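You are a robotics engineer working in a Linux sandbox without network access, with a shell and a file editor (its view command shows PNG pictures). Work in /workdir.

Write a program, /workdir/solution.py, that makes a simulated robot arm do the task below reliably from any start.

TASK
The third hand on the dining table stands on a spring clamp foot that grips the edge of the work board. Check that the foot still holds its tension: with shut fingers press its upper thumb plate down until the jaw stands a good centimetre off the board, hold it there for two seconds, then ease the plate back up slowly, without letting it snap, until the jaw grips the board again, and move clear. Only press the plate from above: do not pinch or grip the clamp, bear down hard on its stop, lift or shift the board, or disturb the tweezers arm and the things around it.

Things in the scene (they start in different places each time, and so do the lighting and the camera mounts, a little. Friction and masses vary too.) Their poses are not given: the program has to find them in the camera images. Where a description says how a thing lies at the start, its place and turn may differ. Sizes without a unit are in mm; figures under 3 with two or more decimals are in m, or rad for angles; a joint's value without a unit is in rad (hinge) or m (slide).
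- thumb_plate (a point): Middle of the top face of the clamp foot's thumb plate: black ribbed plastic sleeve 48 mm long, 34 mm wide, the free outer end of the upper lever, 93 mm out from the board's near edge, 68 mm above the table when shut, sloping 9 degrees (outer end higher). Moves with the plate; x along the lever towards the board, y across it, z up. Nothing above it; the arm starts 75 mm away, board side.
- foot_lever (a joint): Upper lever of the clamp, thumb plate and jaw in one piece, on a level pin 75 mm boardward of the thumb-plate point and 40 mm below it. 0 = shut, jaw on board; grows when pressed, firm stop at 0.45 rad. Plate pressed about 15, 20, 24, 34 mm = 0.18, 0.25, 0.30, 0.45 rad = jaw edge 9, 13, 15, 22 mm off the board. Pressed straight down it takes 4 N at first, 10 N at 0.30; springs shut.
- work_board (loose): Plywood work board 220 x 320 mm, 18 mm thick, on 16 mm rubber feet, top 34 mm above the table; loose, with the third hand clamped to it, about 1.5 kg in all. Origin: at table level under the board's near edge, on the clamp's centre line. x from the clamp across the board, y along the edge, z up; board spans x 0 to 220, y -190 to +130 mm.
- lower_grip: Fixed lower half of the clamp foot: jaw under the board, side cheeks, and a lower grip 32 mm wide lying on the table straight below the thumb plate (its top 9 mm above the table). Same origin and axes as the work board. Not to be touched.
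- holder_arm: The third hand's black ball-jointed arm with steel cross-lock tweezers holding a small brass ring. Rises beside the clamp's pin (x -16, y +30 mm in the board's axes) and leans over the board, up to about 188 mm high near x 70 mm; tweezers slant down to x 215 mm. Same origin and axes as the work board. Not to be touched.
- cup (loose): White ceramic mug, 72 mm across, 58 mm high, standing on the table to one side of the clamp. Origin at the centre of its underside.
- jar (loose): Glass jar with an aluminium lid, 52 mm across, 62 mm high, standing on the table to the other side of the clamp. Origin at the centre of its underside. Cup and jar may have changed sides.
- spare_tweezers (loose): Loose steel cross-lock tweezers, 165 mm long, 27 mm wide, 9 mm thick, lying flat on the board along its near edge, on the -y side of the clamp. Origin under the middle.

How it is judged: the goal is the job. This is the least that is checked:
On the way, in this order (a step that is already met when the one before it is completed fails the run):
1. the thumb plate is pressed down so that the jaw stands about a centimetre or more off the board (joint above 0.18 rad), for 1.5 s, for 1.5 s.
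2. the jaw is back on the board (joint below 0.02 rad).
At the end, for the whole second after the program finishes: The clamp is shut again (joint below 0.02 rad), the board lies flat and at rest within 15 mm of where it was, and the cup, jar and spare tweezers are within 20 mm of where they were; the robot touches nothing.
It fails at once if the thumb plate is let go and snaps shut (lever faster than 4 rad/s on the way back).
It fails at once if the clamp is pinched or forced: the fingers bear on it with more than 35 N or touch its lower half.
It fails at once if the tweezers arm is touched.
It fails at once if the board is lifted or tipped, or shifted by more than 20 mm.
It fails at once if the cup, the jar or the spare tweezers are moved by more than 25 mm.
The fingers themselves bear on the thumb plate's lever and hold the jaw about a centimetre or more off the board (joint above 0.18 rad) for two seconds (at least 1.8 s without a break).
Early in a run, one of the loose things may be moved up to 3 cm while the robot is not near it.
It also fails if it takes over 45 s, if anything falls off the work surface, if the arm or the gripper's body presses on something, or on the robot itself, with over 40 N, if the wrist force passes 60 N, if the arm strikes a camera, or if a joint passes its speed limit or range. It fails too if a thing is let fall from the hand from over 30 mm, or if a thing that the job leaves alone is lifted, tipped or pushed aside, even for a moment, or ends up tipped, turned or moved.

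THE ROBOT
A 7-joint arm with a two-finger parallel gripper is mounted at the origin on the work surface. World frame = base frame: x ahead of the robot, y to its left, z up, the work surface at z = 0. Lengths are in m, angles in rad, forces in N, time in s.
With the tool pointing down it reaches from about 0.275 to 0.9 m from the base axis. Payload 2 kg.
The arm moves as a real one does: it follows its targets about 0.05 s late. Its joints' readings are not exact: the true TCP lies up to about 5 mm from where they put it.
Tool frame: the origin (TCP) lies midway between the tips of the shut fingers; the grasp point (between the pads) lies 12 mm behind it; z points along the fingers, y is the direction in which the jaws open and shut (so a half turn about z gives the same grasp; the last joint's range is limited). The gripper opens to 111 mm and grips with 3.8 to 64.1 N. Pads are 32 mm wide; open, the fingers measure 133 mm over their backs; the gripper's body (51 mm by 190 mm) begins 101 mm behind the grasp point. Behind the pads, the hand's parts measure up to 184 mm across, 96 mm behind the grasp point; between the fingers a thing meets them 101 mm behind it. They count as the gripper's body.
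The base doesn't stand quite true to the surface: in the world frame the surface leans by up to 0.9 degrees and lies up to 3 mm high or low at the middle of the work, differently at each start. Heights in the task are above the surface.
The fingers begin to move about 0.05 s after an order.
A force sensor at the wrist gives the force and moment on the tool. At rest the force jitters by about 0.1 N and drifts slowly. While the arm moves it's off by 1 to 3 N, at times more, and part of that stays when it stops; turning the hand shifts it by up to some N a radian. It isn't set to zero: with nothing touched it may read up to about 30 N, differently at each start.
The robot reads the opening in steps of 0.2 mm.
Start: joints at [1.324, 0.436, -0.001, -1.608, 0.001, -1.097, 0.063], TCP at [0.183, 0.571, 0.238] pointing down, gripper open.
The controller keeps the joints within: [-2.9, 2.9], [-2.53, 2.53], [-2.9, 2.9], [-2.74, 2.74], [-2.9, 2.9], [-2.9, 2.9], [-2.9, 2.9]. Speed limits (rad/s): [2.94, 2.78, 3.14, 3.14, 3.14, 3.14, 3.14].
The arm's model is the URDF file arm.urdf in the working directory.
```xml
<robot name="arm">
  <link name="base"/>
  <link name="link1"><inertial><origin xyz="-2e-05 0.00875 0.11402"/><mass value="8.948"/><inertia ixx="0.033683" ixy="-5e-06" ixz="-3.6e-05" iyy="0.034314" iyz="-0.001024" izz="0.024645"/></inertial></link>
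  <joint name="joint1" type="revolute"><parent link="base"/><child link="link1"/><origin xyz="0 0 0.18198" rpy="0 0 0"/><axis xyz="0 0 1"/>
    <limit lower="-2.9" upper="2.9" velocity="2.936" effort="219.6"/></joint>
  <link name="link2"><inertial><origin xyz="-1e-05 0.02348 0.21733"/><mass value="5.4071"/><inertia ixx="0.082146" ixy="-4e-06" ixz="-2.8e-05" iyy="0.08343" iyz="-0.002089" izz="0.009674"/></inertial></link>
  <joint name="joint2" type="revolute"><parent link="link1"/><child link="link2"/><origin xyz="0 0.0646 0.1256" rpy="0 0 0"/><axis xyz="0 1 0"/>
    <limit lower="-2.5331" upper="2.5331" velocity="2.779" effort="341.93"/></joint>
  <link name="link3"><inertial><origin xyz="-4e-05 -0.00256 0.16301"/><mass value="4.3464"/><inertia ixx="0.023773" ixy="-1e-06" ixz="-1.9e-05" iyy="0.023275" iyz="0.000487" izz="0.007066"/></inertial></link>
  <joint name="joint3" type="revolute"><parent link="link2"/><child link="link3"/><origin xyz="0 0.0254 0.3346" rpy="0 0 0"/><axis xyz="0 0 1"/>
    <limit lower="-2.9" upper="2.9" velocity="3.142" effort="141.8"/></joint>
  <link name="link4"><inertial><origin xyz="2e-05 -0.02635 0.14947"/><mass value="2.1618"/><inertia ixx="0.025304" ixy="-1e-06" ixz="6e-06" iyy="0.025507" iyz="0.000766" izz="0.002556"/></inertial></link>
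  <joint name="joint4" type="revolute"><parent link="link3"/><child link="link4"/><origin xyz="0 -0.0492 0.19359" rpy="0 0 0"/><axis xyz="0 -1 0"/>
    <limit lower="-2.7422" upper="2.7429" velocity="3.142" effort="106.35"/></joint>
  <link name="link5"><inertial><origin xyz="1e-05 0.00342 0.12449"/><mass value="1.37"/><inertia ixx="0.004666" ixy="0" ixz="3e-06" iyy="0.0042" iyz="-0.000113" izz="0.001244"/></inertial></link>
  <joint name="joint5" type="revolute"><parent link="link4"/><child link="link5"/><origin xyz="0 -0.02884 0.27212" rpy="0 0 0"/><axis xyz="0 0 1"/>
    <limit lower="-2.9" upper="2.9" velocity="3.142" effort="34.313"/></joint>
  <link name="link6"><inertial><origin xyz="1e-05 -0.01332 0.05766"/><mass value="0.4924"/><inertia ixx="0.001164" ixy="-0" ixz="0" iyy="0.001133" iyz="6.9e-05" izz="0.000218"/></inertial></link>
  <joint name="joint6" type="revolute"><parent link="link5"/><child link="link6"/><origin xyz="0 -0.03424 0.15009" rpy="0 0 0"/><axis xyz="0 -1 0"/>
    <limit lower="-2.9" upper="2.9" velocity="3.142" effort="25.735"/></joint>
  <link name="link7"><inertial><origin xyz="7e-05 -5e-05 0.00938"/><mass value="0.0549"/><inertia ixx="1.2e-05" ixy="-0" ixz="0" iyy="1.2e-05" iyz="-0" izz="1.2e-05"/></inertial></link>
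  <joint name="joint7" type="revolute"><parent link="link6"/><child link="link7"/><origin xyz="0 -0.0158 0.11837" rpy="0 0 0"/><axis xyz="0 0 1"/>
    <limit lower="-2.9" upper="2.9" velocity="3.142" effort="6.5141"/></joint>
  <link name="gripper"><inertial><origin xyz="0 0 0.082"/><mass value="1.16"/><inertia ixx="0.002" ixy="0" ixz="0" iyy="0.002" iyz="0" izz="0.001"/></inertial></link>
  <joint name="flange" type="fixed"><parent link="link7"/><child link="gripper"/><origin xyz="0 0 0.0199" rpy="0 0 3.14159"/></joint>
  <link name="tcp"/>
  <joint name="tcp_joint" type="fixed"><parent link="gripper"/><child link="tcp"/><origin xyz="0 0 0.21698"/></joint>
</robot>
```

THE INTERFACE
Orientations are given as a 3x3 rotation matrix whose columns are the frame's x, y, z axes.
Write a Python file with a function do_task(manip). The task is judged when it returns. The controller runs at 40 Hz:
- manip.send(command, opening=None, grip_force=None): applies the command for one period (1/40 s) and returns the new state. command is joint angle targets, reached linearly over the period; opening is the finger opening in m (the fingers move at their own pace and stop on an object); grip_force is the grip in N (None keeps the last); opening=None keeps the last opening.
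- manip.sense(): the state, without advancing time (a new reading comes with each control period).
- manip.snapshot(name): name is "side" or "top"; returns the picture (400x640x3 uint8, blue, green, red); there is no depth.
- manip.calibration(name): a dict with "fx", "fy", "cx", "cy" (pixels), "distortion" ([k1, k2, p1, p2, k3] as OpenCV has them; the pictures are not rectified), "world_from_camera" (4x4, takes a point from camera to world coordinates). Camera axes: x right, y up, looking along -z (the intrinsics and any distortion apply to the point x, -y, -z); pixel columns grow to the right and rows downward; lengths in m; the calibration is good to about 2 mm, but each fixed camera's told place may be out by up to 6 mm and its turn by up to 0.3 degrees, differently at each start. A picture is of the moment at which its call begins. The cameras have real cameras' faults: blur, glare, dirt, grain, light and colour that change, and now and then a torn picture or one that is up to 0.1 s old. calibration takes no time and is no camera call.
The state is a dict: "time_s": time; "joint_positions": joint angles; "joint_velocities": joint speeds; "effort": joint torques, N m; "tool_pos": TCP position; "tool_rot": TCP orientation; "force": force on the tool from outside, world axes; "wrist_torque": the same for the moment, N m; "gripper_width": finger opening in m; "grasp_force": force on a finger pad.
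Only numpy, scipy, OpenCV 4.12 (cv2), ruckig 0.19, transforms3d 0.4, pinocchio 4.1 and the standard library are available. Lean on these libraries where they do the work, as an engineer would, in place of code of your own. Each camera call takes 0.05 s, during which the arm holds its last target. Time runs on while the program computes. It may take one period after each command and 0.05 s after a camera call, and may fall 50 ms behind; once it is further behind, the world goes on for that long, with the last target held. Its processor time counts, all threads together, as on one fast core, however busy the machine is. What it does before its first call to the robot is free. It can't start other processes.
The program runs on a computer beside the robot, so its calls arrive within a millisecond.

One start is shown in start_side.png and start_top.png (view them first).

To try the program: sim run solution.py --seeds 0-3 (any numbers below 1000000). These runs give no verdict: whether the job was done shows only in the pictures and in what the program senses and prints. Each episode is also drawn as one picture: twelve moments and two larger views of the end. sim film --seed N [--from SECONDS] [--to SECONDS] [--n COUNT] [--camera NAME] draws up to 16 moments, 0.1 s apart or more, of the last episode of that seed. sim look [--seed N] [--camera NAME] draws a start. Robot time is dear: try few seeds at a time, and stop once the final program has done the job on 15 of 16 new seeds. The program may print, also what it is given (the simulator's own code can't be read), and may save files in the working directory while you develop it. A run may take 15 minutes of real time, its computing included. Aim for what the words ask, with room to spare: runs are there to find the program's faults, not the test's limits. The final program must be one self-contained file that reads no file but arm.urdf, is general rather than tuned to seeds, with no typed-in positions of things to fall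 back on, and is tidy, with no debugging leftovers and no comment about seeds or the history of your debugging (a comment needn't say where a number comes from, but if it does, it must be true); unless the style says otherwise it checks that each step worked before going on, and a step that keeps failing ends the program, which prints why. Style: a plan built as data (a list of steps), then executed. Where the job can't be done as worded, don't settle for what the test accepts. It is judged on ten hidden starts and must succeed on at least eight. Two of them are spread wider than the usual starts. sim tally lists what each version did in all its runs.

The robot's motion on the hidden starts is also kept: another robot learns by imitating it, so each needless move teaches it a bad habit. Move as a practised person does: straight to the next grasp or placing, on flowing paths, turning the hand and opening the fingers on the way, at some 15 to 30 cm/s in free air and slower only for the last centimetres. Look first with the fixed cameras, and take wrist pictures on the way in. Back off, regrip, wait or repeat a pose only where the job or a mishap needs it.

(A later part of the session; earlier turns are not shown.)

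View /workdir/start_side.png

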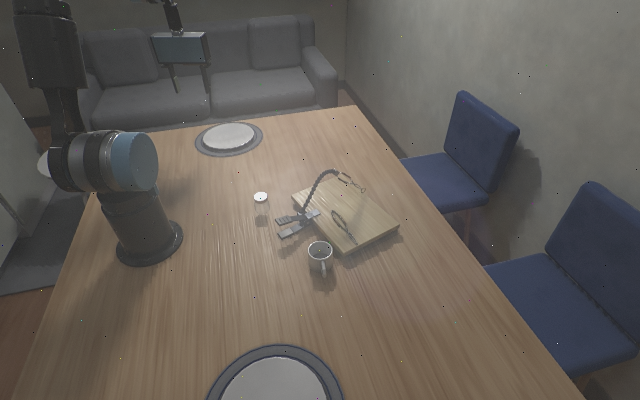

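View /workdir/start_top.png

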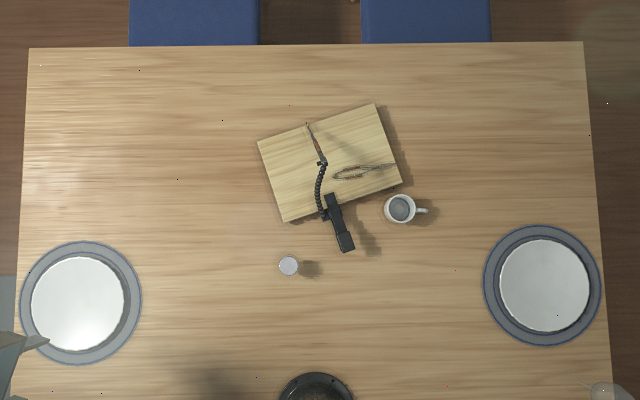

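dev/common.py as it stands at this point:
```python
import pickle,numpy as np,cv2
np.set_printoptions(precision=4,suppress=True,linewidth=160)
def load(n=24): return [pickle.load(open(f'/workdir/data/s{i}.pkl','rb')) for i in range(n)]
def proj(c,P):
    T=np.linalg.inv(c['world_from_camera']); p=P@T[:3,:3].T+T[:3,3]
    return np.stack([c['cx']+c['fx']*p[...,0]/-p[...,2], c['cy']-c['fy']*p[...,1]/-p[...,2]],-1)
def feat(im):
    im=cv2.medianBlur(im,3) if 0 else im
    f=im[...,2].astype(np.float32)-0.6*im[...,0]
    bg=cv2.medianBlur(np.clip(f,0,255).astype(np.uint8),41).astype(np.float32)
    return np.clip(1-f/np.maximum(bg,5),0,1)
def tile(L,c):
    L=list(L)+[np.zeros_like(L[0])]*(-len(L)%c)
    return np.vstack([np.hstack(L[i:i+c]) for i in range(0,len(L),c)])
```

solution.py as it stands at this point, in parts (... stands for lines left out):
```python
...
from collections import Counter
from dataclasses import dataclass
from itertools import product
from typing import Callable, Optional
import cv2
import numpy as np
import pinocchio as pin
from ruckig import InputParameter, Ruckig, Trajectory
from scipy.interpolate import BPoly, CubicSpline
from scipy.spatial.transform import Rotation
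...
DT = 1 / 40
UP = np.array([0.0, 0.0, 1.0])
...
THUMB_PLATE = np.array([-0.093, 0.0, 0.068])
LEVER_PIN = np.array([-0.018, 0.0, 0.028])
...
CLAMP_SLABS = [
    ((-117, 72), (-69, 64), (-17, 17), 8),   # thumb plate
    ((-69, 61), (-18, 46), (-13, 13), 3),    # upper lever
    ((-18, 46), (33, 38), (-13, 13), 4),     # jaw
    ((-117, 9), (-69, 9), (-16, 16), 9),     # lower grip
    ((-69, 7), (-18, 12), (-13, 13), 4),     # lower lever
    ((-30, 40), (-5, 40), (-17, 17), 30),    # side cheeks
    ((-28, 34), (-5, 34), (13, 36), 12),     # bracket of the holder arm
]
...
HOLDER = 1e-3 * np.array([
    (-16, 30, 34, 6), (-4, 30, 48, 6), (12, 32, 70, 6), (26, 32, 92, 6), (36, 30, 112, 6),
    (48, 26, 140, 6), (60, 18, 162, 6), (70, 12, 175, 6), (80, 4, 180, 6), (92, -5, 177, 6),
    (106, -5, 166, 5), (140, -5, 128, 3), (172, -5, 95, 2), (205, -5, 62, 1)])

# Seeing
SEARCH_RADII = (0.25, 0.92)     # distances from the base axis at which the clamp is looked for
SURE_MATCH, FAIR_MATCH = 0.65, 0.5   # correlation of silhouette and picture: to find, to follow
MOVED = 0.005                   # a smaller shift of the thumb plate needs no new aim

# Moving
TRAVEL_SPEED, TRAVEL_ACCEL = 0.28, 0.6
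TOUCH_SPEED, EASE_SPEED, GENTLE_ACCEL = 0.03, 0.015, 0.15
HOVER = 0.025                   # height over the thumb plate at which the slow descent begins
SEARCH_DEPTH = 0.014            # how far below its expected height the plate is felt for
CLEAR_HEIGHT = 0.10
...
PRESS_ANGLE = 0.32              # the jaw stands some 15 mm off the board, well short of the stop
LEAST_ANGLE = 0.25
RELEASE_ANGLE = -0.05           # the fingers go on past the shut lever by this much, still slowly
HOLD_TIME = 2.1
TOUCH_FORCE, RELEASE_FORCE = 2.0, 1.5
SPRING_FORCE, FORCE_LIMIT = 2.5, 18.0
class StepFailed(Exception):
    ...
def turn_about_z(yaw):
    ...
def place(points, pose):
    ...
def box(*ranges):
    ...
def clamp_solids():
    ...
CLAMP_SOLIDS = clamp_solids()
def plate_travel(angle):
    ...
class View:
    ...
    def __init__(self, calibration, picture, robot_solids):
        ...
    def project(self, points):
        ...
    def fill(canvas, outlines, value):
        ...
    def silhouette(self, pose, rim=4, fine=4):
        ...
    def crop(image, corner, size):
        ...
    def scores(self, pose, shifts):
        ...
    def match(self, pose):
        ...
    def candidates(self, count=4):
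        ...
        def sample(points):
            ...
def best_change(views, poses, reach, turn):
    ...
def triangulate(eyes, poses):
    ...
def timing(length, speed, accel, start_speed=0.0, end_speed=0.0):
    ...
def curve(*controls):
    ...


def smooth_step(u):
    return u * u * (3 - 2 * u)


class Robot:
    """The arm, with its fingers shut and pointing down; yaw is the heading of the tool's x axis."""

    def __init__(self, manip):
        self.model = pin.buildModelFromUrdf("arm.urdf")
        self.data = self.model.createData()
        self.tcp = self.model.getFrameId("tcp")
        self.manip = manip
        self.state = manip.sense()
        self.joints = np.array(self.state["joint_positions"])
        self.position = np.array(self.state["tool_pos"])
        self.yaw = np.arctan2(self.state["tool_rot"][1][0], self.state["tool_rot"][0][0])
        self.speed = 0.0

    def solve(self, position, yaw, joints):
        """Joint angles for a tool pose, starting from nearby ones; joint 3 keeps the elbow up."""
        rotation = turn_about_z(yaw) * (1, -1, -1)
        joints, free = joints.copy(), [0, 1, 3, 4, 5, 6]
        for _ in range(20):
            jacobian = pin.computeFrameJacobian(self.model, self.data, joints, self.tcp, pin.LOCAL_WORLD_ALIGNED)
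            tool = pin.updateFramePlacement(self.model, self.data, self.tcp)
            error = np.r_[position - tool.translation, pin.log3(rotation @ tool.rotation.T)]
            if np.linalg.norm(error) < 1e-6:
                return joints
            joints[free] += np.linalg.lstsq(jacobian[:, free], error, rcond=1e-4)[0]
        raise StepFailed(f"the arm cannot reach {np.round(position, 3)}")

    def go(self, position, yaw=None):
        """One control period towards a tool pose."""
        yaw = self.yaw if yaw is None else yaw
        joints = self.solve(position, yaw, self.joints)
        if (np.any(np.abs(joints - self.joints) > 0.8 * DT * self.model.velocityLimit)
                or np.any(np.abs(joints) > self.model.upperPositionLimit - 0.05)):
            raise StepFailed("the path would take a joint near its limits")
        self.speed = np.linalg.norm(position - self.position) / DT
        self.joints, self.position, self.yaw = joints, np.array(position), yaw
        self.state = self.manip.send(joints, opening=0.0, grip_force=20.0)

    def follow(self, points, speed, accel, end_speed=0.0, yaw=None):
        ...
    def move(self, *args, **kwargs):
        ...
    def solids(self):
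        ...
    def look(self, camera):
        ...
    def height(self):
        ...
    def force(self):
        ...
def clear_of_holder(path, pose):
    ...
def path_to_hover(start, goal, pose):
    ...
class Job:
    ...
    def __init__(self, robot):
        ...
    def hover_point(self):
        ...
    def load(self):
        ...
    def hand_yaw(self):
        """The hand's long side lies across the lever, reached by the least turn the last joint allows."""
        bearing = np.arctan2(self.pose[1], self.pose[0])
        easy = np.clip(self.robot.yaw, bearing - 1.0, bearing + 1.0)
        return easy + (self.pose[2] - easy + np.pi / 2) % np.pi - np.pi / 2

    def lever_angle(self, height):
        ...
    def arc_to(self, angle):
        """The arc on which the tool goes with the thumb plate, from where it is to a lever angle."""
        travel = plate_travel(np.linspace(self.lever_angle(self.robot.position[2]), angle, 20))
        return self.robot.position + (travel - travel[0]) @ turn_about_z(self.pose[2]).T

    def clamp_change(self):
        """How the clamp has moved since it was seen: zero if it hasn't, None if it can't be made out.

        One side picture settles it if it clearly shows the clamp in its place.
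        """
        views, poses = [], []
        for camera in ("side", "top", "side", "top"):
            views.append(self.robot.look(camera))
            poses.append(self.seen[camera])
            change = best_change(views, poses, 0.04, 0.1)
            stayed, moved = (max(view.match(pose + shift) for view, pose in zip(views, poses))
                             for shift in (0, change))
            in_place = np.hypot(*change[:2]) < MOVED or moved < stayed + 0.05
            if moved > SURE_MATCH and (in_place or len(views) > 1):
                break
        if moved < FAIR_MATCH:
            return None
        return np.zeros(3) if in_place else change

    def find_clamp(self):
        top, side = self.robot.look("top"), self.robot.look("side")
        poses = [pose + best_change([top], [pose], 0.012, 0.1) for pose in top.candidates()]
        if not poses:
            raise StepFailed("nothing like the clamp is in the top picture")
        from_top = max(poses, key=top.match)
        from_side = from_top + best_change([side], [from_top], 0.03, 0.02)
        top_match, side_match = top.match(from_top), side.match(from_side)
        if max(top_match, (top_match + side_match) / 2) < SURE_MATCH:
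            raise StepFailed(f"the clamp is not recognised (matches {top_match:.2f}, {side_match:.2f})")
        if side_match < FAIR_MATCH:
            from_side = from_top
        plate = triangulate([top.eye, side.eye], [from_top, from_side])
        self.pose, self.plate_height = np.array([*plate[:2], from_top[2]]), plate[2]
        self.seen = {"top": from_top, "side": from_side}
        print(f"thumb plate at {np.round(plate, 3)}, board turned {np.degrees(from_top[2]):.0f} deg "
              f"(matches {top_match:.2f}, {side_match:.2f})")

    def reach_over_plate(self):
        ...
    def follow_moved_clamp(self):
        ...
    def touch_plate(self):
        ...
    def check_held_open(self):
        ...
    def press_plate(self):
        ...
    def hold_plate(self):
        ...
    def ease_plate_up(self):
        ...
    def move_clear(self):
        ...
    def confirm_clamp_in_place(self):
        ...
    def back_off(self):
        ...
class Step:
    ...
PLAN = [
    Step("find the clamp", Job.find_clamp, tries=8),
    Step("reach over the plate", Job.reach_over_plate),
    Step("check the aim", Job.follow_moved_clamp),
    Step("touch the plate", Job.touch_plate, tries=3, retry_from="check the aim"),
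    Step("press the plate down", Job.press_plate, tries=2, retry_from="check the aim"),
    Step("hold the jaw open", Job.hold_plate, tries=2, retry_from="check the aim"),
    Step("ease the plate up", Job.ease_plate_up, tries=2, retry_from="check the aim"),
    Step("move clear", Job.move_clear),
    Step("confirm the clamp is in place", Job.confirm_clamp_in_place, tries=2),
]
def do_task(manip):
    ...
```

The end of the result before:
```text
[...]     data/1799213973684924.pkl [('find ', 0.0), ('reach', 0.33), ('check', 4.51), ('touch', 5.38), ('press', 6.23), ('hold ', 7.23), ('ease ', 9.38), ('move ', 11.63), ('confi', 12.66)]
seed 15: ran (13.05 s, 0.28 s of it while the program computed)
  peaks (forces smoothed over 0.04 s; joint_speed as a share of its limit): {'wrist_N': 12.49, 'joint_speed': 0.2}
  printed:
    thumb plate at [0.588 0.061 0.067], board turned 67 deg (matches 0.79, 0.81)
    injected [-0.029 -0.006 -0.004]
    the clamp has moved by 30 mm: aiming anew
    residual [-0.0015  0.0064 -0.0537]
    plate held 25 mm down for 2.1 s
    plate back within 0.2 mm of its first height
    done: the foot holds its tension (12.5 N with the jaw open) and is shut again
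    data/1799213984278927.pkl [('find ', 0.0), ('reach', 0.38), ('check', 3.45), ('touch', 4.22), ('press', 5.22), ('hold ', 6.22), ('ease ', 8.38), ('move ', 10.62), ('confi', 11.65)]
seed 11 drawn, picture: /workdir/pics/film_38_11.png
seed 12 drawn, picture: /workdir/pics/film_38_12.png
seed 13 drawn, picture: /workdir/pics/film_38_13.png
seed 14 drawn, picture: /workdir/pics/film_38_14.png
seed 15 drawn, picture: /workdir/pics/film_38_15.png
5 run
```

```bash
cd /workdir/dev; cat > t2.py <<'E'
import sys,os; sys.path.insert(0,'/workdir'); from common import *; os.chdir('/workdir')
import solution as S
class M:
    def __init__(s,st): s.st=st
    def sense(s): return s.st
rng=np.random.default_rng(1)
for s in map(int,sys.argv[1:]):
    L=pickle.load(open(f'data/r{s}.pkl','rb')); true=L.get('true',L['seen'])
    V=lambda p:S.View(L['cal'][p[0]],p[2],S.Robot(M(p[1])).solids())
    hov=[p for p in L['pics'] if p[3].startswith(('check','confirm the aim'))]
    v=V(hov[0]); res=[]; fp=0
    for i in range(30):
        a=rng.uniform(0,6.28); r=rng.uniform(.01,.03); d=np.array([r*np.cos(a),r*np.sin(a),rng.uniform(-.08,.08)]); p=true['side']+d
        c=S.best_change([v],[p],.04,.1); st,mv=v.match(p),v.match(p+c)
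        res.append([np.hypot(*(c+d)[:2])*1e3,mv,st]); fp+= (np.hypot(*c[:2])<S.MOVED or mv<st+.05)
    res=np.array(res)
    # board shift: ECC on the board region, first vs last side picture
    sd=[p for p in L['pics'] if p[0]=='side']; v1=V(sd[-1]); m=np.zeros((400,640),np.uint8)
    v1.fill(m,[v1.project(S.place(S.box((-.13,.23),(-.2,.14),(0,.034)),true['side']))],1); m*=cv2.erode(v1.visible,np.ones((5,5)))
    def hp(im): g=np.log(cv2.cvtColor(cv2.medianBlur(im,3),6).astype(np.float32)+10); return g-cv2.GaussianBlur(g,(0,0),3)
    _,w=cv2.findTransformECC(hp(sd[0][2]),hp(sd[-1][2]),np.eye(2,3,dtype=np.float32),cv2.MOTION_TRANSLATION,(3,50,1e-5),m,3)
    mk=dict((a[:5],b) for a,b in L['marks']); st=[x[1] for x in L['st'] if mk['press']+.15<x[1]['time_s']<=mk['hold ']]
    F=np.array([x['force'][2] for x in st]); Z=np.array([x['tool_pos'][2] for x in st]); j=np.argmax(F[3:]-F[:-3])+1
    print(s,'relook err med/max %.1f %.1f'%(np.median(res[:,0]),res[:,0].max()),'moved-match min %.2f'%res[:,1].min(),'stayed max %.2f'%res[:,2].max(),'missed',fp,'| board shift px',w[:,2].round(2),'| level at %.1f mm, then %.1f more'%((L['contact'][2]-Z[j])*1e3,(Z[j]-Z[-1])*1e3),'contact vs expected %.1f'%((L['contact'][2]-L['plate_height'])*1e3))
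E
python3 t2.py 0 1 2 3 4 5 6 7 8 11 12 13 14 15
```

```text
0 relook err med/max 1.4 2.7 moved-match min 0.81 stayed max 0.59 missed 0 | board shift px [-0.02  0.01] | level at 13.8 mm, then 10.2 more contact vs expected 5.3
1 relook err med/max 1.4 3.3 moved-match min 0.78 stayed max 0.54 missed 0 | board shift px [ 0.06 -0.01] | level at 16.0 mm, then 8.1 more contact vs expected 6.8
2 relook err med/max 1.4 2.3 moved-match min 0.74 stayed max 0.57 missed 0 | board shift px [-0.01  0.  ] | level at 16.8 mm, then 7.2 more contact vs expected 4.6
3 relook err med/max 0.9 2.1 moved-match min 0.64 stayed max 0.43 missed 0 | board shift px [0.02 0.01] | level at 15.3 mm, then 9.8 more contact vs expected 0.8
4 relook err med/max 6.1 8.4 moved-match min 0.68 stayed max 0.54 missed 0 | board shift px [-0.01 -0.01] | level at 15.5 mm, then 10.4 more contact vs expected 7.5
5 relook err med/max 2.4 4.5 moved-match min 0.73 stayed max 0.64 missed 0 | board shift px [ 0. -0.] | level at 16.0 mm, then 9.3 more contact vs expected 5.3
6 relook err med/max 8.1 15.8 moved-match min 0.71 stayed max 0.64 missed 0 | board shift px [-0.01  0.02] | level at 13.2 mm, then 12.1 more contact vs expected 3.1
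7 relook err med/max 1.7 2.6 moved-match min 0.74 stayed max 0.58 missed 0 | board shift px [-0.02 -0.02] | level at 12.9 mm, then 11.7 more contact vs expected 3.8
8 relook err med/max 4.7 7.3 moved-match min 0.73 stayed max 0.64 missed 0 | board shift px [-0.   -0.03] | level at 14.9 mm, then 11.1 more contact vs expected 4.6
11 relook err med/max 3.3 5.5 moved-match min 0.72 stayed max 0.57 missed 0 | board shift px [-0.03 -0.06] | level at 13.8 mm, then 11.1 more contact vs expected -0.7
12 relook err med/max 1.8 3.0 moved-match min 0.81 stayed max 0.58 missed 0 | board shift px [0.01 0.  ] | level at 13.6 mm, then 11.1 more contact vs expected 3.0
13 relook err med/max 2.6 5.0 moved-match min 0.77 stayed max 0.72 missed 0 | board shift px [-0.01 -0.  ] | level at 13.4 mm, then 11.4 more contact vs expected 1.6
14 relook err med/max 9.8 14.0 moved-match min 0.47 stayed max 0.53 missed 3 | board shift px [-0.02  0.03] | level at 13.2 mm, then 11.8 more contact vs expected 5.3
15 relook err med/max 3.2 6.2 moved-match min 0.68 stayed max 0.69 missed 1 | board shift px [-0.01  0.03] | level at 11.6 mm, then 13.6 more contact vs expected 0.8
```

```bash
cd /workdir; python3 - <<'E'
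s=open('solution.py').read()
s=s.replace('''            if moved > SURE_MATCH and (in_place or len(views) > 1):
                break
''','''            signs = (in_place, moved > SURE_MATCH, len(views) > 1)
            if moved > FAIR_MATCH and sum(signs) >= 2:
                break
''')
s=s.replace('''        One side picture settles it if it clearly shows the clamp in its place.
''','''        Pictures are added until two of three things hold: the clamp is in its place, the match is
        sure, both cameras have looked. So one clear side picture is usually enough.
''')
open('solution.py','w').write(s)
E
cd dev; cat > t3.py <<'E'
import sys,os,io,contextlib; sys.path.insert(0,'/workdir'); from common import *; os.chdir('/workdir')
import solution as S
from multiprocessing import Pool
D=load(); P0=np.load('dev/poses0.npy')
def ref(p): return np.r_[p[:2]-.093*np.array([np.cos(p[2]),np.sin(p[2])]),p[2]]
rng=np.random.default_rng(0)
def tear(x):
    x=x.copy(); r=rng.integers(100,220); x[r:]=np.roll(x[r:],rng.integers(3,12),1); return x
K={'none':lambda x:x,'blue':lambda x:x*(1.25,1,.85),'red':lambda x:x*(.7,1,1.2),'dark':lambda x:x*.35+rng.normal(0,5,x.shape),'bright':lambda x:x*1.5,'blur':lambda x:cv2.GaussianBlur(x,(0,0),1.8),'haze':lambda x:x*.45+120+rng.normal(0,3,x.shape),'tear':tear}
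def one(a):
    k,i=a; d=D[i]
    class M:
        n=0
        def sense(s): return d['s']
        def calibration(s,n): return d['cal'][n]
        def snapshot(s,n): return np.clip(K[k](d[n][s.n].astype(np.float32)),0,255).astype(np.uint8)
    m=M(); j=S.Job(S.Robot(m))
    for m.n in range(3):
        try:
            with contextlib.redirect_stdout(io.StringIO()): j.find_clamp()
            e=j.seen['top']-ref(P0[i]); return np.hypot(*e[:2])*1e3,np.hypot(*(j.pose-ref(P0[i]))[:2])*1e3,m.n
        except S.StepFailed as f: why=f
    print(k,i,why); return np.nan,np.nan,3
with Pool(4) as p:
    for k in K:
        r=np.array(p.map(one,[(k,i) for i in range(24)])); print(k,'top err max %.1f fused-vs-top max %.1f'%tuple(np.nanmax(r[:,:2],0)),'retries',(r[:,2]>0).sum(),'fails',np.isnan(r[:,0]).sum())
E
OMP_NUM_THREADS=1 OPENBLAS_NUM_THREADS=1 python3 t3.py
```

```text
red 15 the clamp is not recognised (matches 0.58, 0.69)
bright 11 the clamp is not recognised (matches 0.43, 0.27)
none top err max 4.0 fused-vs-top max 6.7 retries 0 fails 0
blue top err max 4.0 fused-vs-top max 6.5 retries 0 fails 0
red top err max 4.1 fused-vs-top max 6.6 retries 1 fails 1
dark top err max 4.0 fused-vs-top max 6.2 retries 1 fails 0
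bright top err max 4.0 fused-vs-top max 6.7 retries 1 fails 1
blur top err max 4.9 fused-vs-top max 6.8 retries 0 fails 0
haze top err max 3.0 fused-vs-top max 6.8 retries 0 fails 0
tear top err max 26.0 fused-vs-top max 29.0 retries 3 fails 0
```

```bash
cd /workdir/dev; python3 - <<'E'
from common import *
import glob
D=load()
def hp(im): g=np.log(cv2.cvtColor(cv2.medianBlur(im,3),6).astype(np.float32)+10); g=cv2.GaussianBlur(g,(0,0),1.2); return cv2.Sobel(g,-1,1,0)
out=[];N=0
def cmp(a,b,tag,x0=0):
    A,B=hp(a),hp(b); sh=[]
    for r in range(0,400,10):
        m=cv2.matchTemplate(A[r:r+10,x0:],B[r:r+10,x0+40:-40],cv2.TM_CCOEFF_NORMED)[0]; sh.append(m.argmax()-40 if m.max()>.5 else 0)
    if np.count_nonzero(sh)>1: print(tag,sh); out.append(np.hstack([a,b]))
for i,d in enumerate(D):
    for n in('top','side'):
        for k in(1,2): cmp(d[n][0],d[n][k],(i,n,k))
        N+=3
for f in glob.glob('../data/r*.pkl'):
    sd=[p[2] for p in pickle.load(open(f,'rb'))['pics'] if p[0]=='side']; N+=len(sd)
    for k in range(1,len(sd)): cmp(sd[0],sd[k],(f,k),400)
print(N,len(out))
if out: cv2.imwrite('/tmp/t.png',np.vstack(out[:4]))
E
```

```text
('../data/r4.pkl', 1) [np.int64(-2), np.int64(-2), np.int64(0), np.int64(-1), np.int64(-1), np.int64(-2), np.int64(0), np.int64(-1), np.int64(-1), np.int64(0), np.int64(0), np.int64(0), np.int64(0), np.int64(0), np.int64(0), np.int64(0), np.int64(0), np.int64(0), np.int64(0), np.int64(0), np.int64(0), np.int64(0), np.int64(0), np.int64(0), np.int64(0), np.int64(0), np.int64(0), np.int64(0), np.int64(0), np.int64(0), np.int64(0), np.int64(0), np.int64(0), np.int64(0), np.int64(0), np.int64(0), np.int64(0), np.int64(0), np.int64(0), np.int64(0)]
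('../data/r4.pkl', 2) [np.int64(1), np.int64(0), np.int64(-1), np.int64(-1), np.int64(0), np.int64(-28), np.int64(-2), np.int64(-1), 0, np.int64(-1), np.int64(0), np.int64(0), np.int64(0), np.int64(0), np.int64(0), np.int64(0), np.int64(0), np.int64(0), np.int64(0), np.int64(0), np.int64(0), np.int64(0), np.int64(0), np.int64(0), np.int64(0), np.int64(0), np.int64(0), np.int64(0), np.int64(0), np.int64(0), np.int64(0), np.int64(0), np.int64(0), np.int64(0), np.int64(0), np.int64(0), np.int64(0), np.int64(0), np.int64(0), np.int64(0)]
('../data/r4.pkl', 3) [np.int64(-1), np.int64(-1), np.int64(1), np.int64(-1), np.int64(-1), np.int64(0), np.int64(0), np.int64(0), 0, np.int64(0), np.int64(0), np.int64(0), np.int64(0), np.int64(0), np.int64(0), np.int64(0), np.int64(0), np.int64(0), np.int64(0), np.int64(0), np.int64(0), np.int64(0), np.int64(0), np.int64(0), np.int64(0), np.int64(0), np.int64(0), np.int64(0), np.int64(0), np.int64(0), np.int64(0), np.int64(0), np.int64(0), np.int64(0), np.int64(0), np.int64(0), np.int64(0), np.int64(0), np.int64(0), np.int64(0)]
202 3
```

```bash
cd /workdir; python3 - <<'E'
s=open('solution.py').read()
s=s.replace("if max(top_match, (top_match + side_match) / 2) < SURE_MATCH:","if top_match < FAIR_MATCH or max(top_match, side_match) < SURE_MATCH:")
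s=s.replace("SURE_MATCH, FAIR_MATCH = 0.65, 0.5   # correlation of silhouette and picture: to find, to follow","SURE_MATCH = 0.65               # correlations of the clamp's silhouette with a picture\nFAIR_MATCH = 0.5")
s=s.replace('''"""Joint angles for a tool pose, starting from nearby ones; joint 3 keeps the elbow up."""''','''"""Joint angles for a tool pose, starting from nearby ones. Joint 3 stays put: the elbow up."""''')
s=s.replace('''        rotation = turn_about_z(yaw) * (1, -1, -1)
        joints, free = joints.copy(),''','''        rotation = turn_about_z(yaw) * (1, -1, -1)
        joints, free = self.joints.copy(),''').replace("def solve(self, position, yaw, joints):","def solve(self, position, yaw):").replace("self.solve(position, yaw, self.joints)","self.solve(position, yaw)").replace("starting from nearby ones. Joint 3 stays put: the elbow up.","near the present ones. Joint 3 stays put, so the elbow stays up.")
s=s.replace('''    """The arm, with its fingers shut and pointing down;''','''    """The arm, with its fingers ordered shut and pointing down;''')
s=s.replace('''reached by the least turn the last joint allows."""''','''by a small turn that the last joint allows."""''')
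open('solution.py','w').write(s)
E
cat solution.py; awk 'length>112' solution.py; cd dev; OMP_NUM_THREADS=1 OPENBLAS_NUM_THREADS=1 python3 t3.py
```

```text
"""Check the spring clamp foot of a third hand: press its thumb plate, hold it, ease it back up.

The clamp is found by matching its silhouette in the two fixed cameras, and the height of its
thumb plate by touch. The job itself is the list PLAN at the end of the file.
"""
from collections import Counter
from dataclasses import dataclass
from itertools import product
from typing import Callable, Optional

import cv2
import numpy as np
import pinocchio as pin
from ruckig import InputParameter, Ruckig, Trajectory
from scipy.interpolate import BPoly, CubicSpline
from scipy.spatial.transform import Rotation

cv2.setNumThreads(1)

DT = 1 / 40
UP = np.array([0.0, 0.0, 1.0])

# The third hand in the board's axes (x across the board, y along its edge, z up).
THUMB_PLATE = np.array([-0.093, 0.0, 0.068])
LEVER_PIN = np.array([-0.018, 0.0, 0.028])
# Slabs in mm: (x, top z) of one end, (x, top z) of the other, y range, thickness.
CLAMP_SLABS = [
    ((-117, 72), (-69, 64), (-17, 17), 8),   # thumb plate
    ((-69, 61), (-18, 46), (-13, 13), 3),    # upper lever
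    ((-18, 46), (33, 38), (-13, 13), 4),     # jaw
    ((-117, 9), (-69, 9), (-16, 16), 9),     # lower grip
    ((-69, 7), (-18, 12), (-13, 13), 4),     # lower lever
    ((-30, 40), (-5, 40), (-17, 17), 30),    # side cheeks
    ((-28, 34), (-5, 34), (13, 36), 12),     # bracket of the holder arm
]
# Centre line of the holder arm and its tweezers: x, y, z, radius.
HOLDER = 1e-3 * np.array([
    (-16, 30, 34, 6), (-4, 30, 48, 6), (12, 32, 70, 6), (26, 32, 92, 6), (36, 30, 112, 6),
    (48, 26, 140, 6), (60, 18, 162, 6), (70, 12, 175, 6), (80, 4, 180, 6), (92, -5, 177, 6),
    (106, -5, 166, 5), (140, -5, 128, 3), (172, -5, 95, 2), (205, -5, 62, 1)])

# Seeing
SEARCH_RADII = (0.25, 0.92)     # distances from the base axis at which the clamp is looked for
SURE_MATCH = 0.65               # correlations of the clamp's silhouette with a picture
FAIR_MATCH = 0.5
MOVED = 0.005                   # a smaller shift of the thumb plate needs no new aim

# Moving
TRAVEL_SPEED, TRAVEL_ACCEL = 0.28, 0.6
TOUCH_SPEED, EASE_SPEED, GENTLE_ACCEL = 0.03, 0.015, 0.15
HOVER = 0.025                   # height over the thumb plate at which the slow descent begins
SEARCH_DEPTH = 0.014            # how far below its expected height the plate is felt for
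CLEAR_HEIGHT = 0.10

# Pressing
PRESS_ANGLE = 0.32              # the jaw stands some 15 mm off the board, well short of the stop
LEAST_ANGLE = 0.25
RELEASE_ANGLE = -0.05           # the fingers go on past the shut lever by this much, still slowly
HOLD_TIME = 2.1
TOUCH_FORCE, RELEASE_FORCE = 2.0, 1.5
SPRING_FORCE, FORCE_LIMIT = 2.5, 18.0


class StepFailed(Exception):
    """A step did not have the effect it should have."""


# ---------------------------------------------------------------------------------------------
# Geometry. A pose of the clamp is (x, y, yaw): where its thumb plate is and how the board lies.

def turn_about_z(yaw):
    c, s = np.cos(yaw), np.sin(yaw)
    return np.array([[c, -s, 0.0], [s, c, 0.0], [0.0, 0.0, 1.0]])


def place(points, pose):
    """Board axes to world axes."""
    return (points - THUMB_PLATE * (1, 1, 0)) @ turn_about_z(pose[2]).T + (pose[0], pose[1], 0.0)


def box(*ranges):
    return np.array(list(product(*ranges)), float)


def clamp_solids():
    """The third hand as convex solids, each given by its corners."""
    solids = [1e-3 * np.array([(x, y, z - down) for x, z in (a, b) for y in ys for down in (0, thick)])
              for a, b, ys, thick in CLAMP_SLABS]
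    ball = box((-1, 0, 1), (-1, 0, 1), (-1, 0, 1))
    ball = ball[ball.any(axis=1)]
    ball /= np.linalg.norm(ball, axis=1, keepdims=True)
    balls = [joint[:3] + joint[3] * ball for joint in HOLDER]
    return solids + [np.vstack(pair) for pair in zip(balls, balls[1:])]


CLAMP_SOLIDS = clamp_solids()


def plate_travel(angle):
    """How far the thumb plate has moved, in the board's axes, at a lever angle."""
    lever = THUMB_PLATE - LEVER_PIN
    return Rotation.from_rotvec(np.multiply.outer(angle, (0, -1, 0))).apply(lever) - lever


# ---------------------------------------------------------------------------------------------
# Seeing

class View:
    """One picture, reduced to how unlike the surrounding wood each pixel is (0 to 1)."""

    def __init__(self, calibration, picture, robot_solids):
        c = calibration
        world_from_camera = np.asarray(c["world_from_camera"])
        self.eye = world_from_camera[:3, 3]
        self.axes = world_from_camera[:3, :3] * (1, -1, -1)
        self.focal, self.centre = np.array([c["fx"], c["fy"]]), np.array([c["cx"], c["cy"]])
        if np.any(c["distortion"]):
            matrix = np.array([[c["fx"], 0, c["cx"]], [0, c["fy"], c["cy"]], [0, 0, 1]])
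            picture = cv2.undistort(picture, matrix, np.asarray(c["distortion"]))

        # Wood is red and bright; the clamp is dark, or grey where it glints.
        warmth = picture[..., 2].astype(np.float32) - 0.75 * picture[..., 0].astype(np.float32)
        coarse = cv2.resize(warmth, None, fx=0.25, fy=0.25, interpolation=cv2.INTER_AREA)
        coarse = cv2.medianBlur(np.clip(coarse, 5, 255).astype(np.uint8), 15)
        wood = cv2.resize(coarse.astype(np.float32), warmth.shape[::-1])
        self.unlike = np.clip(1 - warmth / wood, 0, 1)
        self.visible = np.ones(warmth.shape, np.uint8)
        self.fill(self.visible, [self.project(solid) for solid in robot_solids], 0)

    def project(self, points):
        local = (points - self.eye) @ self.axes
        return self.centre + self.focal * local[..., :2] / np.maximum(local[..., 2:], 0.05)

    @staticmethod
    def fill(canvas, outlines, value):
        for outline in outlines:
            cv2.fillConvexPoly(canvas, cv2.convexHull(np.rint(outline).astype(np.int32)), value)

    def silhouette(self, pose, rim=4, fine=4):
        """The clamp's silhouette, the rim of background around it, and their place in the picture."""
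        outlines = [self.project(place(solid, pose)) for solid in CLAMP_SOLIDS]
        every = np.vstack(outlines)
        corner = np.floor(every.min(axis=0)).astype(int) - rim
        size = np.ceil(every.max(axis=0)).astype(int) + rim + 1 - corner
        canvas = np.zeros(fine * size[::-1], np.uint8)
        self.fill(canvas, [(outline - corner + 0.5) * fine - 0.5 for outline in outlines], 1)
        shape = cv2.resize(canvas.astype(np.float32), tuple(size), interpolation=cv2.INTER_AREA)
        disc = cv2.getStructuringElement(cv2.MORPH_ELLIPSE, (2 * rim - 1, 2 * rim - 1))
        return shape, cv2.dilate(shape, disc) - shape, corner

    @staticmethod
    def crop(image, corner, size):
        shift = np.array([[1, 0, -corner[0]], [0, 1, -corner[1]]], float)
        return cv2.warpAffine(image, shift, (int(size[0]), int(size[1])), flags=cv2.INTER_NEAREST)

    def scores(self, pose, shifts):
        """How well the clamp fits the picture at each of a grid of small shifts from a pose."""
        shape, rim, corner = self.silhouette(pose)
        middle = place(LEVER_PIN + 0.04 * UP, pose)
        pixels = self.project(middle + shifts) - self.project(middle)
        margin = int(np.abs(pixels).max()) + 3
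        window = (corner - margin, np.add(shape.shape[::-1], 2 * margin))
        evidence = (self.crop(self.unlike, *window) - 0.35) * self.crop(self.visible, *window)
        table = cv2.matchTemplate(evidence, shape - rim * float(shape.sum() / rim.sum()), cv2.TM_CCORR)
        return cv2.remap(table, (pixels + margin).astype(np.float32), None, cv2.INTER_CUBIC)

    def match(self, pose):
        """Correlation of the clamp's silhouette with the picture; 0 if too little is in sight."""
        shape, rim, corner = self.silhouette(pose)
        window = (corner, shape.shape[::-1])
        seen = (shape + rim > 0.5) & (self.crop(self.visible, *window) > 0)
        if shape[seen].sum() < 0.25 * shape.sum():
            return 0.0
        unlike = self.crop(self.unlike, *window)[seen]
        return float(np.corrcoef(shape[seen], unlike)[0, 1]) if unlike.std() > 0 else 0.0

    def candidates(self, count=4):
        """Rough poses from a search of the whole work area, best first."""
        xs = np.arange(-0.110, 0.026, 0.015)
        spine = np.column_stack([xs, 0 * xs, np.interp(xs, (-0.117, -0.069, 0.033), (0.072, 0.064, 0.038))])
        across = np.array([0, 1, 0])
        on = np.vstack([spine - 0.006 * across, spine + 0.006 * across, HOLDER[1:-2, :3]])
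        off = np.vstack([spine - 0.030 * across, spine[:5] + 0.030 * across,
                         HOLDER[2:-2, :3] + 0.022 * across, box((-0.132, 0.047), (-0.006, 0.006), (0.05,))])
        probes = np.vstack([on, off])
        weights = np.r_[np.full(len(on), 1 / len(on)), np.full(len(off), -1 / len(off))]
        smooth = cv2.GaussianBlur(self.unlike, (0, 0), 1.3) * self.visible

        def sample(points):
            return cv2.remap(smooth, self.project(points).astype(np.float32), None, cv2.INTER_LINEAR)

        # The thumb plate is darker than what lies around it in most directions.
        axis = np.arange(-SEARCH_RADII[1], SEARCH_RADII[1], 0.006)
        grid = np.stack(np.meshgrid(axis, axis, THUMB_PLATE[2]), axis=-1)[:, :, 0]
        radius = np.hypot(grid[..., 0], grid[..., 1])
        plan = sample(grid)
        patch = cv2.blur(plan, (4, 4)) - cv2.blur(plan, (13, 13))
        crest = patch > cv2.dilate(patch, np.ones((7, 7), np.uint8)) - 0.06
        spots = grid[crest & (patch > 0.1) & (radius > SEARCH_RADII[0]) & (radius < SEARCH_RADII[1])]
        if not len(spots):
            return []
        yaws = np.linspace(-np.pi, np.pi, 60, endpoint=False)
        table = np.array([sample(spots[:, None] * (1, 1, 0) + place(probes, (0, 0, yaw))) @ weights
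                          for yaw in yaws])
        poses = []
        for _ in range(count):
            i, j = np.unravel_index(table.argmax(), table.shape)
            poses.append(np.array([spots[j, 0], spots[j, 1], yaws[i]]))
            near = np.linalg.norm(spots - spots[j], axis=1) < 0.03
            table[np.outer(np.cos(yaws - yaws[i]) > 0.9, near)] = -1
        return poses


def best_change(views, poses, reach, turn):
    """The change of pose, within a reach and a turn, that best fits all the views together."""
    change = np.zeros(3)
    for span, turns in ((reach, np.linspace(-turn, turn, 5)), (0.008, np.linspace(-turn, turn, 3) / 4)):
        axis = np.arange(-span, span + 1e-6, 0.001)
        shifts = np.stack(np.meshgrid(axis, axis, 0.0), axis=-1)[:, :, 0]
        table = np.array([sum(view.scores(pose + change + (0, 0, t), shifts)
                              for view, pose in zip(views, poses)) for t in turns])
        k, row, column = np.unravel_index(table.argmax(), table.shape)
        change += (axis[column], axis[row], turns[k])
    return change


def triangulate(eyes, poses):
    """The point nearest to the lines of sight to the thumb plate and to the plate's known height."""
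    normal, target = 2 * np.outer(UP, UP), 2 * THUMB_PLATE[2] * UP
    for eye, pose in zip(eyes, poses):
        sight = place(THUMB_PLATE, pose) - eye
        across = np.eye(3) - np.outer(sight, sight) / (sight @ sight)
        normal, target = normal + across, target + across @ eye
    return np.linalg.solve(normal, target)


# ---------------------------------------------------------------------------------------------
# Moving

def timing(length, speed, accel, start_speed=0.0, end_speed=0.0):
    """Jerk-limited progress along a path: the distance covered after each control period."""
    wish = InputParameter(1)
    wish.current_position, wish.current_velocity = [0.0], [start_speed]
    wish.target_position, wish.target_velocity = [length], [end_speed]
    wish.max_velocity, wish.max_acceleration, wish.max_jerk = [speed], [accel], [5 * accel]
    trajectory = Trajectory(1)
    Ruckig(1).calculate(wish, trajectory)
    count = max(1, round(trajectory.duration / DT))
    return [trajectory.at_time(trajectory.duration * (i + 1) / count)[0][0] for i in range(count)]


def curve(*controls):
    """Points along a Bezier curve."""
    return BPoly(np.array(controls)[:, None], [0, 1])(np.linspace(0, 1, 80))


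def smooth_step(u):
    return u * u * (3 - 2 * u)


class Robot:
    """The arm, with its fingers ordered shut and pointing down; yaw is the heading of the tool's x axis."""

    def __init__(self, manip):
        self.model = pin.buildModelFromUrdf("arm.urdf")
        self.data = self.model.createData()
        self.tcp = self.model.getFrameId("tcp")
        self.manip = manip
        self.state = manip.sense()
        self.joints = np.array(self.state["joint_positions"])
        self.position = np.array(self.state["tool_pos"])
        self.yaw = np.arctan2(self.state["tool_rot"][1][0], self.state["tool_rot"][0][0])
        self.speed = 0.0

    def solve(self, position, yaw):
        """Joint angles for a tool pose, near the present ones. Joint 3 stays put, so the elbow stays up."""
        rotation = turn_about_z(yaw) * (1, -1, -1)
        joints, free = self.joints.copy(), [0, 1, 3, 4, 5, 6]
        for _ in range(20):
            jacobian = pin.computeFrameJacobian(self.model, self.data, joints, self.tcp, pin.LOCAL_WORLD_ALIGNED)
            tool = pin.updateFramePlacement(self.model, self.data, self.tcp)
            error = np.r_[position - tool.translation, pin.log3(rotation @ tool.rotation.T)]
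            if np.linalg.norm(error) < 1e-6:
                return joints
            joints[free] += np.linalg.lstsq(jacobian[:, free], error, rcond=1e-4)[0]
        raise StepFailed(f"the arm cannot reach {np.round(position, 3)}")

    def go(self, position, yaw=None):
        """One control period towards a tool pose."""
        yaw = self.yaw if yaw is None else yaw
        joints = self.solve(position, yaw)
        if (np.any(np.abs(joints - self.joints) > 0.8 * DT * self.model.velocityLimit)
                or np.any(np.abs(joints) > self.model.upperPositionLimit - 0.05)):
            raise StepFailed("the path would take a joint near its limits")
        self.speed = np.linalg.norm(position - self.position) / DT
        self.joints, self.position, self.yaw = joints, np.array(position), yaw
        self.state = self.manip.send(joints, opening=0.0, grip_force=20.0)

    def follow(self, points, speed, accel, end_speed=0.0, yaw=None):
        """Move along a path from the present speed, yielding after each period."""
        run = np.r_[0, np.cumsum(np.linalg.norm(np.diff(points, axis=0), axis=1))]
        path, first_yaw = CubicSpline(run, points), self.yaw
        turn = 0.0 if yaw is None else yaw - first_yaw
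        progress = timing(run[-1], speed, accel, min(self.speed, speed), end_speed)
        for i, distance in enumerate(progress, 1):
            self.go(path(distance), first_yaw + turn * smooth_step(i / len(progress)))
            yield
        self.speed = end_speed

    def move(self, *args, **kwargs):
        for _ in self.follow(*args, **kwargs):
            pass

    def solids(self):
        """The arm and hand as generous convex solids, for telling what they hide from a camera."""
        pin.framesForwardKinematics(self.model, self.data, np.array(self.state["joint_positions"]))
        tool, cube = self.data.oMf[self.tcp], box((-1, 1), (-1, 1), (-1, 1))
        half_span = self.state["gripper_width"] / 2 + 0.022
        hand = [box((-0.026, 0.026), (-half_span, half_span), (-0.12, 0.008)),
                box((-0.040, 0.040), (-0.110, 0.110), (-0.23, -0.095))]
        joints = [self.data.oMi[i].translation for i in range(1, 8)] + [tool.translation + 0.2 * UP]
        radii = (0.10, 0.10, 0.08, 0.07, 0.06, 0.055, 0.045)
        return ([part @ tool.rotation.T + tool.translation for part in hand]
                + [np.vstack([a + r * cube, b + r * cube]) for a, b, r in zip(joints, joints[1:], radii)])

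    def look(self, camera):
        return View(self.manip.calibration(camera), self.manip.snapshot(camera), self.solids())

    @property
    def height(self):
        return self.state["tool_pos"][2]

    @property
    def force(self):
        """The force on the tool, with the sensor's offset still in it."""
        return np.array(self.state["force"])


def clear_of_holder(path, pose):
    """Whether fingers and hand pass the holder arm with room to spare, even if the board is moved."""
    offset = place(HOLDER[:, :3], pose) - path[:, None]
    apart, above = np.hypot(offset[..., 0], offset[..., 1]), offset[..., 2]
    return not np.any((above > -0.045) & (apart < 0.08) | (above > 0.08) & (apart < 0.14))


def path_to_hover(start, goal, pose):
    """The shortest of a family of curves that come down on the goal clear of the holder and the base."""
    middle = (start + goal) / 2 * (1, 1, 0)
    outward, paths = middle / np.linalg.norm(middle), []
    least_radius = min(0.33, np.hypot(*goal[:2]) - 0.03)
    for lift, drop, bow in product((0, 0.04, 0.08, 0.14), (0.12, 0.16, 0.21, 0.27), (0, 0.1, 0.2, 0.3, 0.45)):
        midway = middle + (start[2] + lift) * UP + bow * outward
        path = curve(start, midway, goal + drop * UP, goal)
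        if np.hypot(path[:, 0], path[:, 1]).min() > least_radius and clear_of_holder(path, pose):
            paths.append(path)
    if not paths:
        raise StepFailed("there is no clear path to the thumb plate")
    return min(paths, key=lambda path: np.linalg.norm(np.diff(path, axis=0), axis=1).sum())


# ---------------------------------------------------------------------------------------------
# The job

class Job:
    """The steps of the job and what they have learnt so far. Each raises StepFailed if it fails."""

    def __init__(self, robot):
        self.robot = robot
        self.pose = None            # of the clamp, from both cameras
        self.plate_height = None
        self.seen = {}              # the clamp's pose as each camera on its own has it
        self.contact = None         # where the tool met the shut plate
        self.free_force = None      # what the force sensor reads with nothing touched
        self.held_force = None

    @property
    def hover_point(self):
        return np.array([*self.pose[:2], self.plate_height + HOVER])

    @property
    def load(self):
        return np.linalg.norm(self.robot.force - self.free_force)

    def hand_yaw(self):
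        """The hand's long side lies across the lever, by a small turn that the last joint allows."""
        bearing = np.arctan2(self.pose[1], self.pose[0])
        easy = np.clip(self.robot.yaw, bearing - 1.0, bearing + 1.0)
        return easy + (self.pose[2] - easy + np.pi / 2) % np.pi - np.pi / 2

    def lever_angle(self, height):
        """The lever's angle with the fingertips bearing on it at this height."""
        angles = np.linspace(-0.1, 0.45, 56)
        return np.interp(self.contact[2] - height, -plate_travel(angles)[:, 2], angles)

    def arc_to(self, angle):
        """The arc on which the tool goes with the thumb plate, from where it is to a lever angle."""
        travel = plate_travel(np.linspace(self.lever_angle(self.robot.position[2]), angle, 20))
        return self.robot.position + (travel - travel[0]) @ turn_about_z(self.pose[2]).T

    def clamp_change(self):
        """How the clamp has moved since it was seen: zero if it hasn't, None if it can't be made out.

        Pictures are added until two of three things hold: the clamp is in its place, the match is
        sure, both cameras have looked. So one clear side picture is usually enough.
        """
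        views, poses = [], []
        for camera in ("side", "top", "side", "top"):
            views.append(self.robot.look(camera))
            poses.append(self.seen[camera])
            change = best_change(views, poses, 0.04, 0.1)
            stayed, moved = (max(view.match(pose + shift) for view, pose in zip(views, poses))
                             for shift in (0, change))
            in_place = np.hypot(*change[:2]) < MOVED or moved < stayed + 0.05
            signs = (in_place, moved > SURE_MATCH, len(views) > 1)
            if moved > FAIR_MATCH and sum(signs) >= 2:
                break
        if moved < FAIR_MATCH:
            return None
        return np.zeros(3) if in_place else change

    def find_clamp(self):
        top, side = self.robot.look("top"), self.robot.look("side")
        poses = [pose + best_change([top], [pose], 0.012, 0.1) for pose in top.candidates()]
        if not poses:
            raise StepFailed("nothing like the clamp is in the top picture")
        from_top = max(poses, key=top.match)
        from_side = from_top + best_change([side], [from_top], 0.03, 0.02)
        top_match, side_match = top.match(from_top), side.match(from_side)
        if top_match < FAIR_MATCH or max(top_match, side_match) < SURE_MATCH:
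            raise StepFailed(f"the clamp is not recognised (matches {top_match:.2f}, {side_match:.2f})")
        if side_match < FAIR_MATCH:
            from_side = from_top
        plate = triangulate([top.eye, side.eye], [from_top, from_side])
        self.pose, self.plate_height = np.array([*plate[:2], from_top[2]]), plate[2]
        self.seen = {"top": from_top, "side": from_side}
        print(f"thumb plate at {np.round(plate, 3)}, board turned {np.degrees(from_top[2]):.0f} deg "
              f"(matches {top_match:.2f}, {side_match:.2f})")

    def reach_over_plate(self):
        robot = self.robot
        path = path_to_hover(robot.position, self.hover_point, self.pose)
        robot.move(path, TRAVEL_SPEED, TRAVEL_ACCEL, TOUCH_SPEED, self.hand_yaw())
        if np.linalg.norm(robot.state["tool_pos"] - self.hover_point) > 0.015:
            raise StepFailed("the hand did not arrive over the thumb plate")
        if robot.state["gripper_width"] > 0.002:
            raise StepFailed("the fingers did not shut")

    def follow_moved_clamp(self):
        """The board may have been moved while the hand was on its way."""
        robot, change = self.robot, self.clamp_change()
        if change is None:
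            print("the clamp is out of sight: feeling for the plate where it was seen")
        elif change.any():
            print(f"the clamp has moved by {1e3 * np.hypot(*change[:2]):.0f} mm: aiming anew")
            self.pose = self.pose + change
            self.seen = {camera: pose + change for camera, pose in self.seen.items()}
            robot.speed = 0.0
            robot.move(curve(robot.position, self.hover_point), TRAVEL_SPEED, TRAVEL_ACCEL,
                       yaw=robot.yaw + change[2])

    def touch_plate(self):
        robot = self.robot
        bottom = self.hover_point - (HOVER + SEARCH_DEPTH) * UP
        forces, heights = [robot.force], [robot.height]
        for _ in robot.follow(curve(robot.position, bottom), TOUCH_SPEED, TRAVEL_ACCEL):
            forces.append(robot.force)
            heights.append(robot.height)
            if len(forces) < 10:
                continue
            self.free_force = np.median(forces[:-3], axis=0)
            push = (np.array(forces) - self.free_force)[:, 2]
            if push[-2:].min() > TOUCH_FORCE:
                last_free = np.flatnonzero(push < TOUCH_FORCE)[-1]
                self.contact = np.array([*robot.position[:2], heights[last_free]])
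                return
        raise StepFailed("the fingers felt no thumb plate")

    def check_held_open(self):
        angle = self.lever_angle(self.robot.height)
        if angle < LEAST_ANGLE or not SPRING_FORCE < self.load < FORCE_LIMIT:
            raise StepFailed(f"the lever is at {angle:.2f} rad and pushes back with {self.load:.1f} N")

    def press_plate(self):
        for _ in self.robot.follow(self.arc_to(PRESS_ANGLE), TOUCH_SPEED, GENTLE_ACCEL):
            if self.load > FORCE_LIMIT:
                raise StepFailed(f"the plate resists with {self.load:.0f} N")
        self.check_held_open()

    def hold_plate(self):
        loads = []
        for _ in range(round(HOLD_TIME / DT)):
            self.robot.go(self.robot.position)
            self.check_held_open()
            loads.append(self.load)
        self.held_force = np.median(loads)
        print(f"plate held {1e3 * (self.contact[2] - self.robot.height):.0f} mm down for {HOLD_TIME} s")

    def ease_plate_up(self):
        """The jaw is back on the board if the plate follows the fingers up to where they met it."""
        robot = self.robot
        forces, heights = [robot.force], [robot.height]
        for _ in robot.follow(self.arc_to(RELEASE_ANGLE), EASE_SPEED, GENTLE_ACCEL, EASE_SPEED):
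            forces.append(robot.force)
            heights.append(robot.height)
        bearing = np.linalg.norm(forces - np.median(forces[-4:], axis=0), axis=1) > RELEASE_FORCE
        short = self.contact[2] - max(np.compress(bearing, heights), default=heights[0])
        if short > 0.003:
            raise StepFailed(f"the plate stopped following the fingers {1e3 * short:.0f} mm too low")
        print(f"plate back within {1e3 * abs(short):.1f} mm of its first height")

    def move_clear(self):
        robot = self.robot
        clear = robot.position + turn_about_z(self.pose[2]) @ (-0.03, 0, CLEAR_HEIGHT)
        robot.move(curve(robot.position, robot.position + CLEAR_HEIGHT / 2 * UP, clear),
                   TRAVEL_SPEED, TRAVEL_ACCEL)
        if np.linalg.norm(robot.state["tool_pos"] - clear) > 0.015:
            raise StepFailed("the hand did not get clear")

    def confirm_clamp_in_place(self):
        change = self.clamp_change()
        if change is None or np.hypot(*change[:2]) > 0.01:
            raise StepFailed("the clamp is not seen where it was")

    def back_off(self):
        """After a mishap at the plate: rise off it slowly, so that it cannot snap shut."""
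        robot = self.robot
        if self.pose is not None and robot.position[2] < self.hover_point[2] - 0.001:
            robot.speed = 0.0
            robot.move(curve(robot.position, self.hover_point), TOUCH_SPEED, TRAVEL_ACCEL)


@dataclass(frozen=True)
class Step:
    name: str
    action: Callable[[Job], None]
    tries: int = 1
    retry_from: Optional[str] = None    # the earlier step at which another try begins


PLAN = [
    Step("find the clamp", Job.find_clamp, tries=8),
    Step("reach over the plate", Job.reach_over_plate),
    Step("check the aim", Job.follow_moved_clamp),
    Step("touch the plate", Job.touch_plate, tries=3, retry_from="check the aim"),
    Step("press the plate down", Job.press_plate, tries=2, retry_from="check the aim"),
    Step("hold the jaw open", Job.hold_plate, tries=2, retry_from="check the aim"),
    Step("ease the plate up", Job.ease_plate_up, tries=2, retry_from="check the aim"),
    Step("move clear", Job.move_clear),
    Step("confirm the clamp is in place", Job.confirm_clamp_in_place, tries=2),
]


def do_task(manip):
    job = Job(Robot(manip))
    names, failures, index = [step.name for step in PLAN], Counter(), 0
    while index < len(PLAN):
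        step = PLAN[index]
        try:
            step.action(job)
            index += 1
        except StepFailed as failure:
            print(f"{step.name}: {failure}")
            job.back_off()
            failures[step.name] += 1
            if failures[step.name] >= step.tries:
                print(f"stopped: could not {step.name}")
                return
            index = names.index(step.retry_from or step.name)
    print(f"done: the foot holds its tension ({job.held_force:.1f} N with the jaw open) and is shut again")
            jacobian = pin.computeFrameJacobian(self.model, self.data, joints, self.tcp, pin.LOCAL_WORLD_ALIGNED)
bright 11 the clamp is not recognised (matches 0.43, 0.27)
none top err max 4.0 fused-vs-top max 6.7 retries 0 fails 0
blue top err max 4.0 fused-vs-top max 6.5 retries 0 fails 0
red top err max 11.2 fused-vs-top max 9.5 retries 0 fails 0
dark top err max 4.0 fused-vs-top max 6.2 retries 1 fails 0
bright top err max 4.0 fused-vs-top max 6.7 retries 1 fails 1
blur top err max 4.9 fused-vs-top max 6.8 retries 0 fails 0
haze top err max 3.2 fused-vs-top max 6.8 retries 0 fails 0
tear top err max 28.2 fused-vs-top max 29.5 retries 2 fails 0
```

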